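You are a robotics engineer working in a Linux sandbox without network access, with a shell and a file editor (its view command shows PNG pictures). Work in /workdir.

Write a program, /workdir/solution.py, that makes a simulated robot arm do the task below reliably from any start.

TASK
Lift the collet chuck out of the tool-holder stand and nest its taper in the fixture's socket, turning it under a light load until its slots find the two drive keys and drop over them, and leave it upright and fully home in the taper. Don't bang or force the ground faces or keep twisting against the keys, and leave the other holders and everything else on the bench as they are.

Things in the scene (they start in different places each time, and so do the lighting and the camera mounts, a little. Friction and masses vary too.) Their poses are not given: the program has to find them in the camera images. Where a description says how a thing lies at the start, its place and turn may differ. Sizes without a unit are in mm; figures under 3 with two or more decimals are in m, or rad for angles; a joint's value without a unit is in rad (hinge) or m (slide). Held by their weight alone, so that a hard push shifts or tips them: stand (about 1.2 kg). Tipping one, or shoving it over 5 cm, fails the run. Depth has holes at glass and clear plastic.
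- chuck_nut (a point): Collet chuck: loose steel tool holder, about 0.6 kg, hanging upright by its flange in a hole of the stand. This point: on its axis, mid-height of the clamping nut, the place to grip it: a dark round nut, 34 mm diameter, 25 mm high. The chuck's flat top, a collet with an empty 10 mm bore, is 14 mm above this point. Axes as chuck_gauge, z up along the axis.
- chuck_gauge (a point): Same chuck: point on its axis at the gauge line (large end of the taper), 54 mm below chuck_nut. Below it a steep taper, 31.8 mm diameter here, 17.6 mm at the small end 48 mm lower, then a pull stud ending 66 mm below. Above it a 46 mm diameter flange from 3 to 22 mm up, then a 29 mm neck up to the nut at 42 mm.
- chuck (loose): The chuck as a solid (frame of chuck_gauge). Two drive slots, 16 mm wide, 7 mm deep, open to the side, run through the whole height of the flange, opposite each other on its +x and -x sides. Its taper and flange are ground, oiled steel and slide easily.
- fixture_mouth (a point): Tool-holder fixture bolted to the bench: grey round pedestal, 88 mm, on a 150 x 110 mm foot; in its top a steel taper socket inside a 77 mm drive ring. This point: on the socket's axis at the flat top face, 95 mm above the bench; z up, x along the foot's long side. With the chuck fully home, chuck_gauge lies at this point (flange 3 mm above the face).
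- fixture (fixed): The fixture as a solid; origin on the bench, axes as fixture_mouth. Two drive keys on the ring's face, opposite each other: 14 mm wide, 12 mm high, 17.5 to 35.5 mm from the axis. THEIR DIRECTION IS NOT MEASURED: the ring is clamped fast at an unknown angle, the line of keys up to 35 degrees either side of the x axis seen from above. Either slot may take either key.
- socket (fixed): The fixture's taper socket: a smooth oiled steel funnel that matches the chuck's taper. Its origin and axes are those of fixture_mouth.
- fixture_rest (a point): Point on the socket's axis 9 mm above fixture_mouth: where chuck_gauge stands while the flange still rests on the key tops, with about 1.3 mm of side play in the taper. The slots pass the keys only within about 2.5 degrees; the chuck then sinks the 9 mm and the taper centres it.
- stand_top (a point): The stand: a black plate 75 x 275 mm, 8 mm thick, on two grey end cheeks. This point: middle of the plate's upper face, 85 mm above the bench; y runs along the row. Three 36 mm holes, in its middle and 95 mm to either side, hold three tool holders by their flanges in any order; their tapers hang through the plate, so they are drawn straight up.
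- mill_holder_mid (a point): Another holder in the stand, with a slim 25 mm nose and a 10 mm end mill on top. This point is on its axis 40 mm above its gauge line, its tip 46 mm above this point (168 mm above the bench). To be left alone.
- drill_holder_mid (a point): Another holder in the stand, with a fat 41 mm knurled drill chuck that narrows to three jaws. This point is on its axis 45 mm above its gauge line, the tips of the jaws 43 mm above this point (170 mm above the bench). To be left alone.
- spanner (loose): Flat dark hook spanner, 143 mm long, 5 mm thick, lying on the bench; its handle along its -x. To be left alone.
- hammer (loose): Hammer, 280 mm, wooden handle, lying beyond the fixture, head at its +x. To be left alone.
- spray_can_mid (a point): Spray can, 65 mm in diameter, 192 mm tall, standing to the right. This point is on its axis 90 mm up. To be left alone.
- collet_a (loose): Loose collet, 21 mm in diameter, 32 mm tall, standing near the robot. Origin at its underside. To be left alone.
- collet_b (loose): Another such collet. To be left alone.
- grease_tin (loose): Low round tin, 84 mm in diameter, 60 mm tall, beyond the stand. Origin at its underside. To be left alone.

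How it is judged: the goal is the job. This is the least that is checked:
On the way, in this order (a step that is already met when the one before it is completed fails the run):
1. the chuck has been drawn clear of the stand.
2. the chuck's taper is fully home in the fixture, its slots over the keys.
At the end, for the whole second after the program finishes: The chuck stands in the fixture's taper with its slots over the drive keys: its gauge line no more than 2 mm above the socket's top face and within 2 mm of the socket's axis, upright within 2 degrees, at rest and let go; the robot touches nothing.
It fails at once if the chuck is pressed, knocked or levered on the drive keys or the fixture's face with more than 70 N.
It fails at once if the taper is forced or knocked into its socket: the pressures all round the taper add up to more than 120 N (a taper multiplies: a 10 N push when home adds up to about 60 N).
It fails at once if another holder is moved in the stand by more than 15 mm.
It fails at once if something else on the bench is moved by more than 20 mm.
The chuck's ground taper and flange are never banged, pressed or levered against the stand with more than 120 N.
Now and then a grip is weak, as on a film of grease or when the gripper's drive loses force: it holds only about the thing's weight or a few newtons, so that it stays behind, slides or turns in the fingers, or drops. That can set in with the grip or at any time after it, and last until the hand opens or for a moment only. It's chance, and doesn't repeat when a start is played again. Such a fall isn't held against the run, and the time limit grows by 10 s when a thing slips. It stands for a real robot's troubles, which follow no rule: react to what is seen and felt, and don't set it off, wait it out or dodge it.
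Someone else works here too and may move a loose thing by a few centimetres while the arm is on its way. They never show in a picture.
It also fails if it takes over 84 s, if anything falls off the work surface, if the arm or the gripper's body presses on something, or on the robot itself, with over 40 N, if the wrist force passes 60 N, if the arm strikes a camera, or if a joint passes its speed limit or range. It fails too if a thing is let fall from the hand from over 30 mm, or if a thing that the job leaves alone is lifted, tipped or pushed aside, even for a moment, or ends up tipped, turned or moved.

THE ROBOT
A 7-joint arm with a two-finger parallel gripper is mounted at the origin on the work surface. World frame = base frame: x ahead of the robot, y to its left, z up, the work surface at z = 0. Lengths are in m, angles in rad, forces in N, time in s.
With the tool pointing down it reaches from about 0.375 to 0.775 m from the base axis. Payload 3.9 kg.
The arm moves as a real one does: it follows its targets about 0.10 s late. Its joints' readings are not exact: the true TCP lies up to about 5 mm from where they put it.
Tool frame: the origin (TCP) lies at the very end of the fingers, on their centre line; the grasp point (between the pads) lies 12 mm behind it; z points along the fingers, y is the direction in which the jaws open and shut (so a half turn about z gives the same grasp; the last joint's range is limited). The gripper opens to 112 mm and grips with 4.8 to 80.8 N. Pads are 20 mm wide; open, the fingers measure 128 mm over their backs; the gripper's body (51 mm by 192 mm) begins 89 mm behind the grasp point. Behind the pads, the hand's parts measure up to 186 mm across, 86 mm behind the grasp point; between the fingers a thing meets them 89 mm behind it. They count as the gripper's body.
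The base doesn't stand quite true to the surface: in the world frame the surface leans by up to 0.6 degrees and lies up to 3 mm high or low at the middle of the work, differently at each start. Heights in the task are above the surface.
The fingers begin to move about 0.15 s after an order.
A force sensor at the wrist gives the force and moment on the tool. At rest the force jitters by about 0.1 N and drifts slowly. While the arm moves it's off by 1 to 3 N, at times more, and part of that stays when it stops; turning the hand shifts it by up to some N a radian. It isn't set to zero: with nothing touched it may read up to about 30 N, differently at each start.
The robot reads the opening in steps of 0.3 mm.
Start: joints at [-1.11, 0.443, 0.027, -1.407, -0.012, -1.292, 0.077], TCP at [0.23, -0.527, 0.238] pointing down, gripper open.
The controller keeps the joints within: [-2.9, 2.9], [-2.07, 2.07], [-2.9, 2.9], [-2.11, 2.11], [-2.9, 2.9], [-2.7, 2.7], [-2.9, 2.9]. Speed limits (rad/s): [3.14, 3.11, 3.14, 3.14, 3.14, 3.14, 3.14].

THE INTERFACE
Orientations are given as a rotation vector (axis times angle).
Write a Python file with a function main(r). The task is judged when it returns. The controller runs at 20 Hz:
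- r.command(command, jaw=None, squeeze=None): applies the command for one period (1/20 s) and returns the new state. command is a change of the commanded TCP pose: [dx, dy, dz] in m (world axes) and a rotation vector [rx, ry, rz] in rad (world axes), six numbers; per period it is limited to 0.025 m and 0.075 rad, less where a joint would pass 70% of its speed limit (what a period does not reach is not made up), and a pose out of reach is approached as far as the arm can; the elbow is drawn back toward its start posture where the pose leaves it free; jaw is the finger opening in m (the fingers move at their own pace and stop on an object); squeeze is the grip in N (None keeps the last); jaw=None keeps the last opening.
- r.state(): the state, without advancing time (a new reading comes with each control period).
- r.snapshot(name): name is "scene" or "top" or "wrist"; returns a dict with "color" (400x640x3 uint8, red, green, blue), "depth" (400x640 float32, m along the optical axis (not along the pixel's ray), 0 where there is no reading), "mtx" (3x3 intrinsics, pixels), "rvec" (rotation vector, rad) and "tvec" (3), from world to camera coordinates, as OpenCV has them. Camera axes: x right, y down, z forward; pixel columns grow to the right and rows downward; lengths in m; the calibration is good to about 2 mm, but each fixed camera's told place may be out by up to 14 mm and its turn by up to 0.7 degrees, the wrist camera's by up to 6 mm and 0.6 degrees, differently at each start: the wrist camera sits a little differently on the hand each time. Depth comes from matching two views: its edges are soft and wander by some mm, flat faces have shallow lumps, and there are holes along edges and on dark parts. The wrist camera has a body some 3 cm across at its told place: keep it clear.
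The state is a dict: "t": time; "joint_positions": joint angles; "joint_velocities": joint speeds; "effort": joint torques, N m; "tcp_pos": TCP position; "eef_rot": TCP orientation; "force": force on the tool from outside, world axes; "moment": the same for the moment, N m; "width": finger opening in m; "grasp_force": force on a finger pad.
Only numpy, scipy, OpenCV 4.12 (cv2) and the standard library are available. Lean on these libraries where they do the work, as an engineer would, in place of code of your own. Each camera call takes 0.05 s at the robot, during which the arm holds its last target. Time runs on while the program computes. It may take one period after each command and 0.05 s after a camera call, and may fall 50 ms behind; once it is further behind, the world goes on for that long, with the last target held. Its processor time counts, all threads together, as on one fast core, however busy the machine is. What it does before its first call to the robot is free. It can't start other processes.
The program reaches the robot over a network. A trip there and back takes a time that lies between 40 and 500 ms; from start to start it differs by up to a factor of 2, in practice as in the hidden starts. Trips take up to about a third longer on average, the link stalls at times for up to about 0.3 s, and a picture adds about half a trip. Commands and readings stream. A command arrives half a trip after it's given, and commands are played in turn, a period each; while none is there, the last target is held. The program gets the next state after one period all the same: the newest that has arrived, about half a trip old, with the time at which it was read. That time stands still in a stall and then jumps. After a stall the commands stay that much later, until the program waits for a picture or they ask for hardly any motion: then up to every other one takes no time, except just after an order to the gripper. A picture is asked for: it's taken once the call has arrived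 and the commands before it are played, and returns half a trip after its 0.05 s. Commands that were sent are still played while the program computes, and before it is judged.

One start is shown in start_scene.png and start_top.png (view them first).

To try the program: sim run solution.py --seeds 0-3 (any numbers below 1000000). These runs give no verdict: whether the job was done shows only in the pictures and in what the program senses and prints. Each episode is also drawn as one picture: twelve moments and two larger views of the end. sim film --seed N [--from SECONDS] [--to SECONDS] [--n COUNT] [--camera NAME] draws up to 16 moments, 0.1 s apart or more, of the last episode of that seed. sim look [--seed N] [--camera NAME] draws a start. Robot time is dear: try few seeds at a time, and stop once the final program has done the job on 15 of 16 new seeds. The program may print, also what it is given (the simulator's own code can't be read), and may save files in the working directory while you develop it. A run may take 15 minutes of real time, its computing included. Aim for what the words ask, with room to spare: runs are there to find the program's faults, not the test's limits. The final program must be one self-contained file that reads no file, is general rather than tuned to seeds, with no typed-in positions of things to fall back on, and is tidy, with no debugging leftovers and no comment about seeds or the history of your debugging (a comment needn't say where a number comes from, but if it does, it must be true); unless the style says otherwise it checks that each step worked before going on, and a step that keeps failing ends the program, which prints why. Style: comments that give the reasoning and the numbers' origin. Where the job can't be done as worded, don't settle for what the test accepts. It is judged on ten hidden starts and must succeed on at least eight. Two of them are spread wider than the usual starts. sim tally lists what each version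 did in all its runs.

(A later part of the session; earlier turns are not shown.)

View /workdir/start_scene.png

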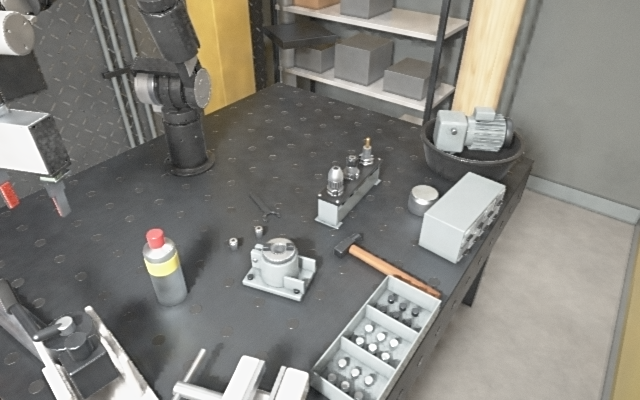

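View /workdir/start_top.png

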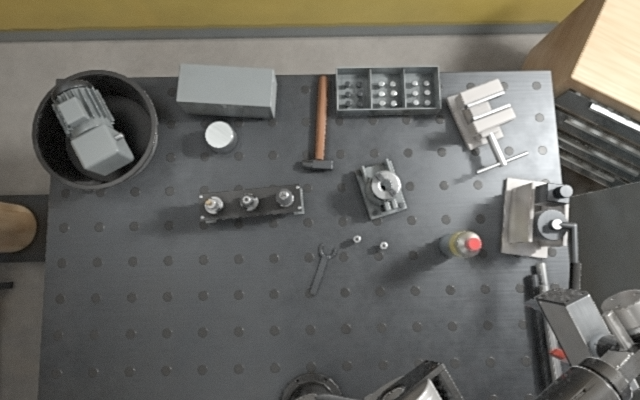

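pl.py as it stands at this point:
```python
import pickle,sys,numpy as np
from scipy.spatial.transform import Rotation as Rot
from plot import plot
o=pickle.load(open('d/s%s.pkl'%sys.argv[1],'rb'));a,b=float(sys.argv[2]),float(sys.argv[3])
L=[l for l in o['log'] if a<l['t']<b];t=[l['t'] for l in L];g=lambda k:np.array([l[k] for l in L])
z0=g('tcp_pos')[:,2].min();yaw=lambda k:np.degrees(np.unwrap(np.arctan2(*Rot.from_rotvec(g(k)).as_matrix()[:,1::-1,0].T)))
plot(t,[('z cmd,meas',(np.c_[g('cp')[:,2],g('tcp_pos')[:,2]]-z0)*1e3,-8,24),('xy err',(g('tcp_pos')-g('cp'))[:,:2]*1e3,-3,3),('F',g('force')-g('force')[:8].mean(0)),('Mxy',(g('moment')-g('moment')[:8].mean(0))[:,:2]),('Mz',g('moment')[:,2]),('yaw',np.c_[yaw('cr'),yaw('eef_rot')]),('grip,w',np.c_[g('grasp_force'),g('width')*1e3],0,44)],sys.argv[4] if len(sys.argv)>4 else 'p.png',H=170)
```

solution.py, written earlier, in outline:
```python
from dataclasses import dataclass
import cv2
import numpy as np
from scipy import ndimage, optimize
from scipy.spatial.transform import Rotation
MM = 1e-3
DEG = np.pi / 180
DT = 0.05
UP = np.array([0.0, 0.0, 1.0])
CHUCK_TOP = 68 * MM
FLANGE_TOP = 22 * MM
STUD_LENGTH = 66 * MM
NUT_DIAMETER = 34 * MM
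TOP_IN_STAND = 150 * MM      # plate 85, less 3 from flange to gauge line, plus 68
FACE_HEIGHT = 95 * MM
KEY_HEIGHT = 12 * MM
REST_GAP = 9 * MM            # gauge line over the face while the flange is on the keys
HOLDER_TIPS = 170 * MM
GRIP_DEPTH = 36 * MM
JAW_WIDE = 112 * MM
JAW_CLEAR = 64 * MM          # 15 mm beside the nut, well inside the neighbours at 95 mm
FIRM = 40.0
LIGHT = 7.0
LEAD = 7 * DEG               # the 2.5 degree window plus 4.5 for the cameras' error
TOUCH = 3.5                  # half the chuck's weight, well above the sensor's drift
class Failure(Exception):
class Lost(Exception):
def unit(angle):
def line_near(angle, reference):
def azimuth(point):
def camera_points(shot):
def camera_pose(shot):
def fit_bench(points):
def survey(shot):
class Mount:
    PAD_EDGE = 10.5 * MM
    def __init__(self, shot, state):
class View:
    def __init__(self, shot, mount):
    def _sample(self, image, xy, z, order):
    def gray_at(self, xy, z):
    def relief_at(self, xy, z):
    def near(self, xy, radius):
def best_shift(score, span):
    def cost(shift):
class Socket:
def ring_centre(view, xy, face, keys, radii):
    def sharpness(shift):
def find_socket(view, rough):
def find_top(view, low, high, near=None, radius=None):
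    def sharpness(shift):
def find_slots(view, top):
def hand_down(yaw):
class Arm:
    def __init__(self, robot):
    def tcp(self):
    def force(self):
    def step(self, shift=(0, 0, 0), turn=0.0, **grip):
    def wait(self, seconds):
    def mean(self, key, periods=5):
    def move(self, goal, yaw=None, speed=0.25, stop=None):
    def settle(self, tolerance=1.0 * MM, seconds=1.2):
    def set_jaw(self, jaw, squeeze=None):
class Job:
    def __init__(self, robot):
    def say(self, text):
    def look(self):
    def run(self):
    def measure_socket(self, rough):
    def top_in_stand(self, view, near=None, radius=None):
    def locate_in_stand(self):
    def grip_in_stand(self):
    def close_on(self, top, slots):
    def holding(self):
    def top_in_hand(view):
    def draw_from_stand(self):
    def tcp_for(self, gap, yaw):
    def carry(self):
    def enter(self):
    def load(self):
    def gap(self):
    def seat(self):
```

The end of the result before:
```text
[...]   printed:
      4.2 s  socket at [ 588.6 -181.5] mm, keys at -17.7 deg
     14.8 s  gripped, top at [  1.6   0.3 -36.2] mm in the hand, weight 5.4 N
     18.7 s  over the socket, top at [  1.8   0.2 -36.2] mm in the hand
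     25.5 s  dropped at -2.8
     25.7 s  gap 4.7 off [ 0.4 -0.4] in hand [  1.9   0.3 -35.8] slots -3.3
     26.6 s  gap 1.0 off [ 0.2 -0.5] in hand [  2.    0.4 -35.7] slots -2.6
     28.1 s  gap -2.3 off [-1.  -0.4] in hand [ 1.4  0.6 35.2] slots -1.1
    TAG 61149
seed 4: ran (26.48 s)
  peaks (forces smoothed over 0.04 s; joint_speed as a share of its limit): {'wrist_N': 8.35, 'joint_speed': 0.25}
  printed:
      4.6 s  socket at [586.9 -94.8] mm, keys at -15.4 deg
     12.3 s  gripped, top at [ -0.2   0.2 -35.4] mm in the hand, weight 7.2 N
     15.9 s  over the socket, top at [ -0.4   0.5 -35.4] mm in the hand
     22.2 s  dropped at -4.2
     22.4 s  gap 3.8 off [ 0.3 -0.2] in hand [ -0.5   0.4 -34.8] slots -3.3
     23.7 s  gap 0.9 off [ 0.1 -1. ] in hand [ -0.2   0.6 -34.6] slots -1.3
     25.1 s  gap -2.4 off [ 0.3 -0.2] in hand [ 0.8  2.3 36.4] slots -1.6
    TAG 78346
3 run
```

```bash
cd /workdir; cat > v6.py <<'E'
import pickle,glob
from solution import *
for f in sorted(glob.glob('d/c2_*')):
    o=pickle.load(open(f,'rb'));m=Mount(o['w'],o['s0']);s=find_socket(View(o['shots']['fx'],m),o['C'])
    for n in('touch','drop','home','open','end'):
        v=View(o['shots'][n],m);top=find_top(v,s.face+.06,s.face+.09,s.xy,.024);ring=v.near(s.xy,.036);rz=np.median(ring[abs(ring[:,2]-s.face)<.004,2])
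        print(n,np.round([(top[2]-s.face)*1e3-68,(rz-s.face)*1e3],1),np.round((top[:2]-s.xy)*1e3,1))
E
python3 v6.py; python3 pl.py 2 16.5 25 p0.png; python3 pl.py 3 19.5 28 p1.png; ls pics
```

View /workdir/p0.png

View /workdir/p1.png

```text
touch [8.  0.1] [-0.3 -0.7]
drop [4.8 0.2] [-2.   0.1]
home [0.8 0.1] [ 0.7 -1.4]
open [-1.8  0.2] [-0.7  0.3]
end [-2.   0.1] [0.  0.3]
touch [9.  0.2] [-5.4 -0.5]
drop [6.1 0.2] [-5.6 -3.7]
home [6.2 0.3] [-5.8 -3.7]
open [6.4 0.2] [-3.9 -5.5]
end [6.3 0.2] [-3.6 -5.9]
film_12_2.png
film_12_3.png
film_12_4.png
film_7_0.png
film_7_1.png
film_7_2.png
film_9_0.png
film_9_1.png
```

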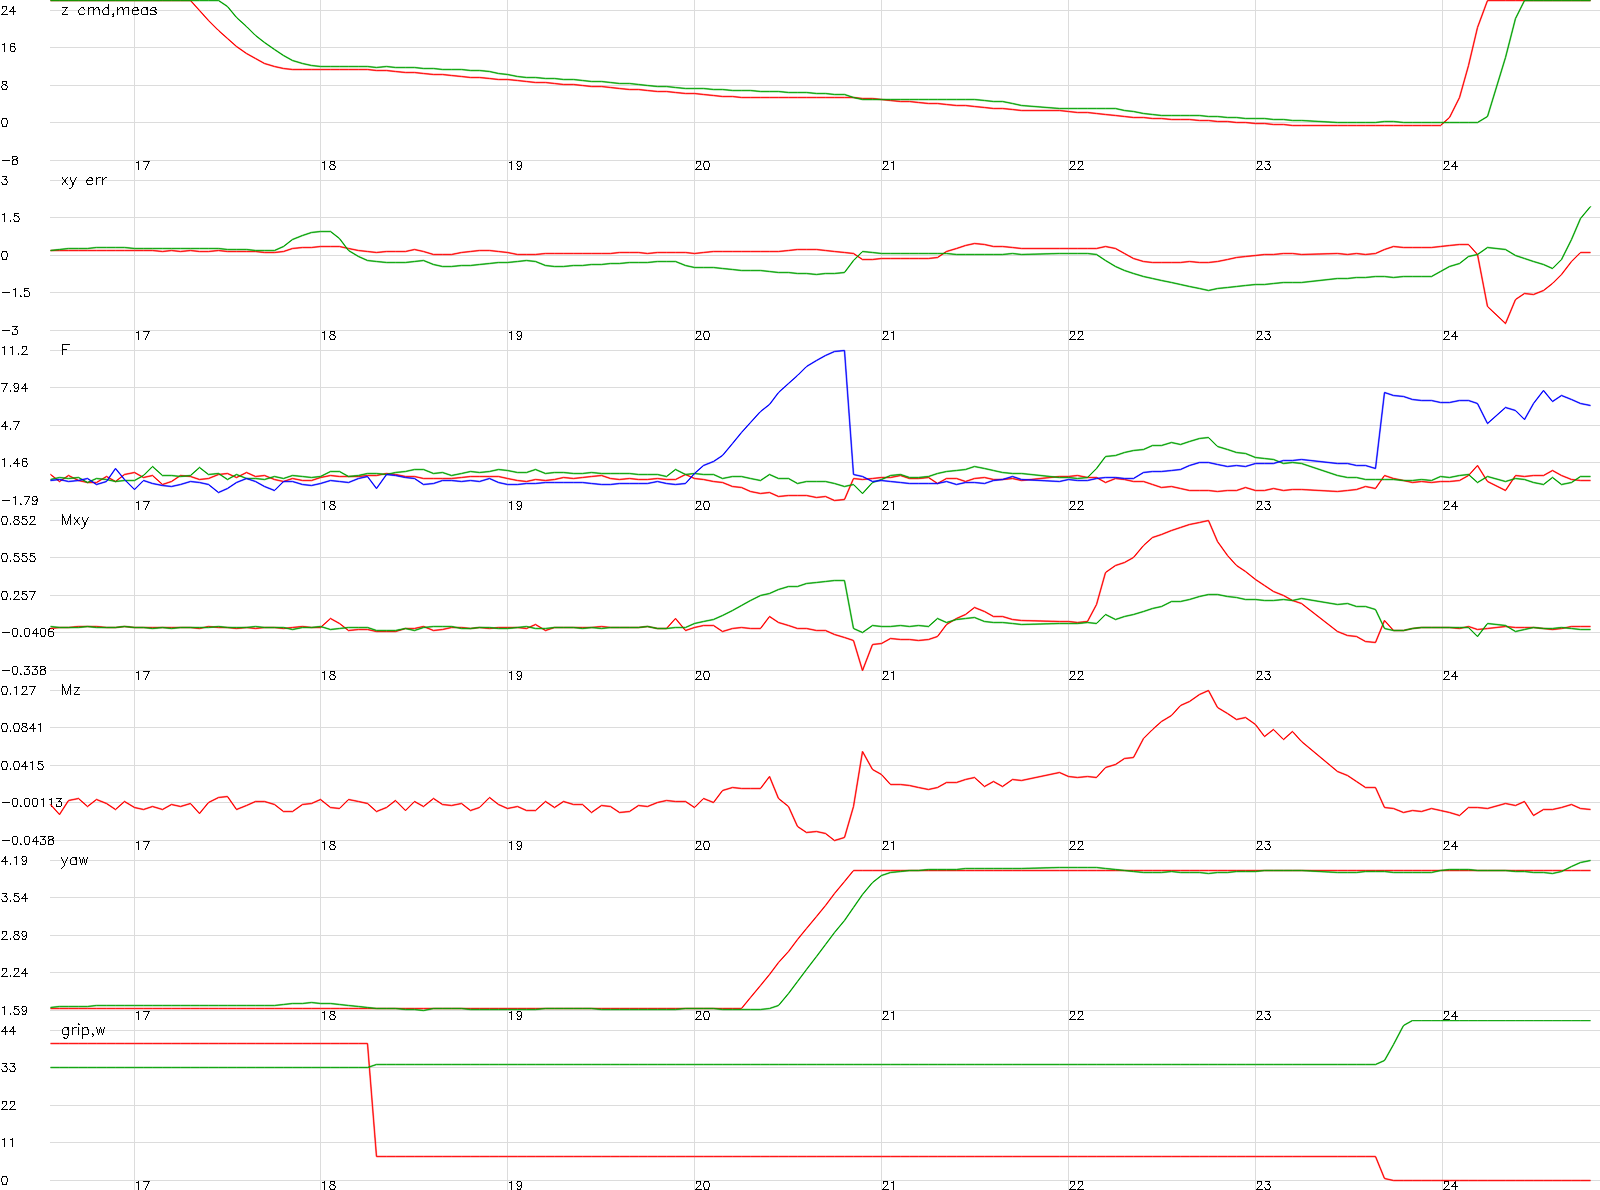

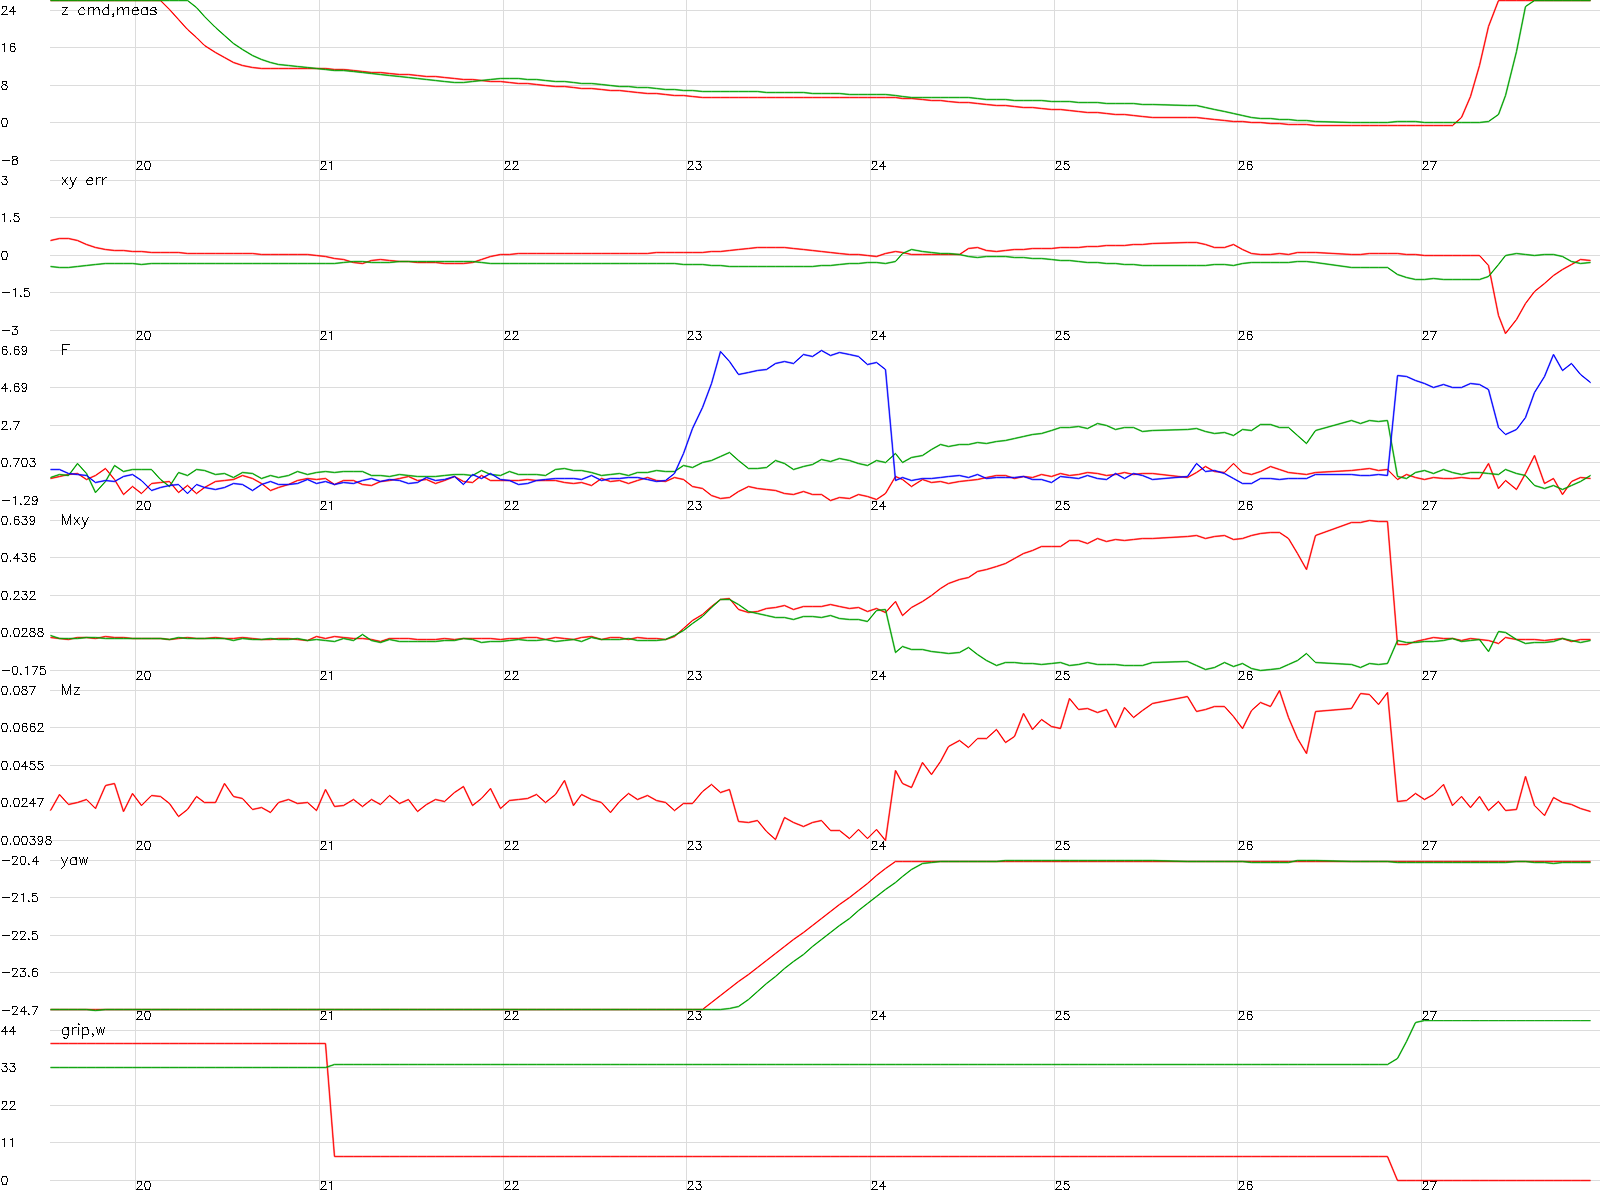

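```bash
cd /workdir; cat > v7.py <<'E'
import pickle,glob,sys
from solution import *
def slit(v,top):
    a=np.arange(360)*DEG;g=v.gray_at(top[:2]+np.arange(6.5,10.1,.5)[:,None,None]*MM*unit(a),top[2]).mean(0)
    return np.angle(-(g*np.exp(8j*a)).sum())/8
for s in sys.argv[1:]:
    o=pickle.load(open('d/s%s.pkl'%s,'rb'));m=Mount(o['shots'][0],o['s0']);print(s)
    for c in o['shots'][3:]:
        if c['name']!='wrist':continue
        v=View(c,m);top=find_top(v,v.bench+.144,v.bench+.156)
        if top is None:top=find_top(v,v.bench+.156,v.bench+.3,v.tcp[:2],.03)
        if top is None:print('none');continue
        sl=find_slots(v,top);p=v.near(top[:2],.022);p=p[(np.linalg.norm(p[:,:2]-top[:2],axis=1)>.018)&(abs(p[:,2]-top[2]+.046)<.005)]
        q=v.near(top[:2],.011);q=q[(np.linalg.norm(q[:,:2]-top[:2],axis=1)>.007)&(abs(q[:,2]-top[2])<.005)]
        print('  t %.1f top %.1f collet %.1f flange %.1f n %d | slots %.1f slit-diff %.1f'%(c['t'],(top[2]-v.bench)*1e3,(np.median(q[:,2])-top[2])*1e3,(np.median(p[:,2])-top[2])*1e3 if len(p) else 0,len(p),line_near(sl,0)/DEG,((sl-slit(v,top))/DEG+22.5)%45-22.5))
E
python3 v7.py 2 3 4
```

```text
2
  t 6.8 top 149.1 collet 0.4 flange -45.3 n 188 | slots -5.5 slit-diff -1.6
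  t 8.0 top 148.4 collet 0.3 flange -45.3 n 202 | slots -5.3 slit-diff -1.7
  t 9.2 top 148.9 collet 0.5 flange -45.3 n 253 | slots -5.0 slit-diff -1.6
  t 10.6 top 149.1 collet 0.5 flange -45.5 n 378 | slots -5.0 slit-diff -1.9
  t 12.2 top 174.8 collet 0.4 flange -45.3 n 242 | slots -5.5 slit-diff -2.6
  t 15.8 top 253.9 collet 0.5 flange -45.2 n 238 | slots 1.0 slit-diff -2.2
  t 21.9 top 167.2 collet 0.5 flange -45.4 n 243 | slots 4.0 slit-diff -1.7
  t 23.4 top 163.7 collet 0.5 flange -45.5 n 249 | slots 7.0 slit-diff -0.5
  t 25.0 top 160.8 collet 0.4 flange -45.4 n 209 | slots 5.7 slit-diff -1.6
3
  t 7.4 top 149.0 collet 0.3 flange -45.2 n 123 | slots 50.0 slit-diff 0.4
  t 8.6 top 149.0 collet 0.3 flange -45.4 n 211 | slots 50.8 slit-diff 0.8
  t 11.1 top 148.9 collet 0.3 flange -45.3 n 203 | slots 49.8 slit-diff 0.1
  t 11.9 top 148.9 collet 0.4 flange -45.1 n 250 | slots 49.8 slit-diff -0.4
  t 13.2 top 148.8 collet 0.5 flange -45.1 n 366 | slots 49.5 slit-diff -0.4
  t 14.8 top 174.6 collet 0.5 flange -45.1 n 276 | slots 49.2 slit-diff -0.9
  t 18.7 top 251.5 collet 0.5 flange -45.2 n 278 | slots -26.2 slit-diff -3.8
  t 25.7 top 167.7 collet 0.4 flange -45.2 n 281 | slots -20.7 slit-diff 0.3
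  t 26.6 top 164.0 collet 0.4 flange -45.1 n 287 | slots -20.3 slit-diff 0.2
  t 28.1 top 160.7 collet 0.4 flange -45.2 n 218 | slots -18.8 slit-diff 0.5
4
  t 7.0 top 148.9 collet 0.4 flange -45.6 n 192 | slots -21.8 slit-diff -0.6
  t 8.3 top 148.6 collet 0.3 flange -45.4 n 202 | slots -21.2 slit-diff -0.8
  t 9.3 top 147.7 collet 0.4 flange -45.1 n 249 | slots -21.8 slit-diff -0.8
  t 10.7 top 147.7 collet 0.4 flange -45.2 n 376 | slots -22.5 slit-diff -2.0
  t 12.2 top 172.1 collet 0.4 flange -45.0 n 217 | slots -21.8 slit-diff -0.1
  t 15.9 top 253.6 collet 0.5 flange -45.0 n 228 | slots -21.5 slit-diff 0.2
none
none
  t 25.1 top 160.5 collet 0.3 flange -45.2 n 203 | slots -17.0 slit-diff -0.7
```

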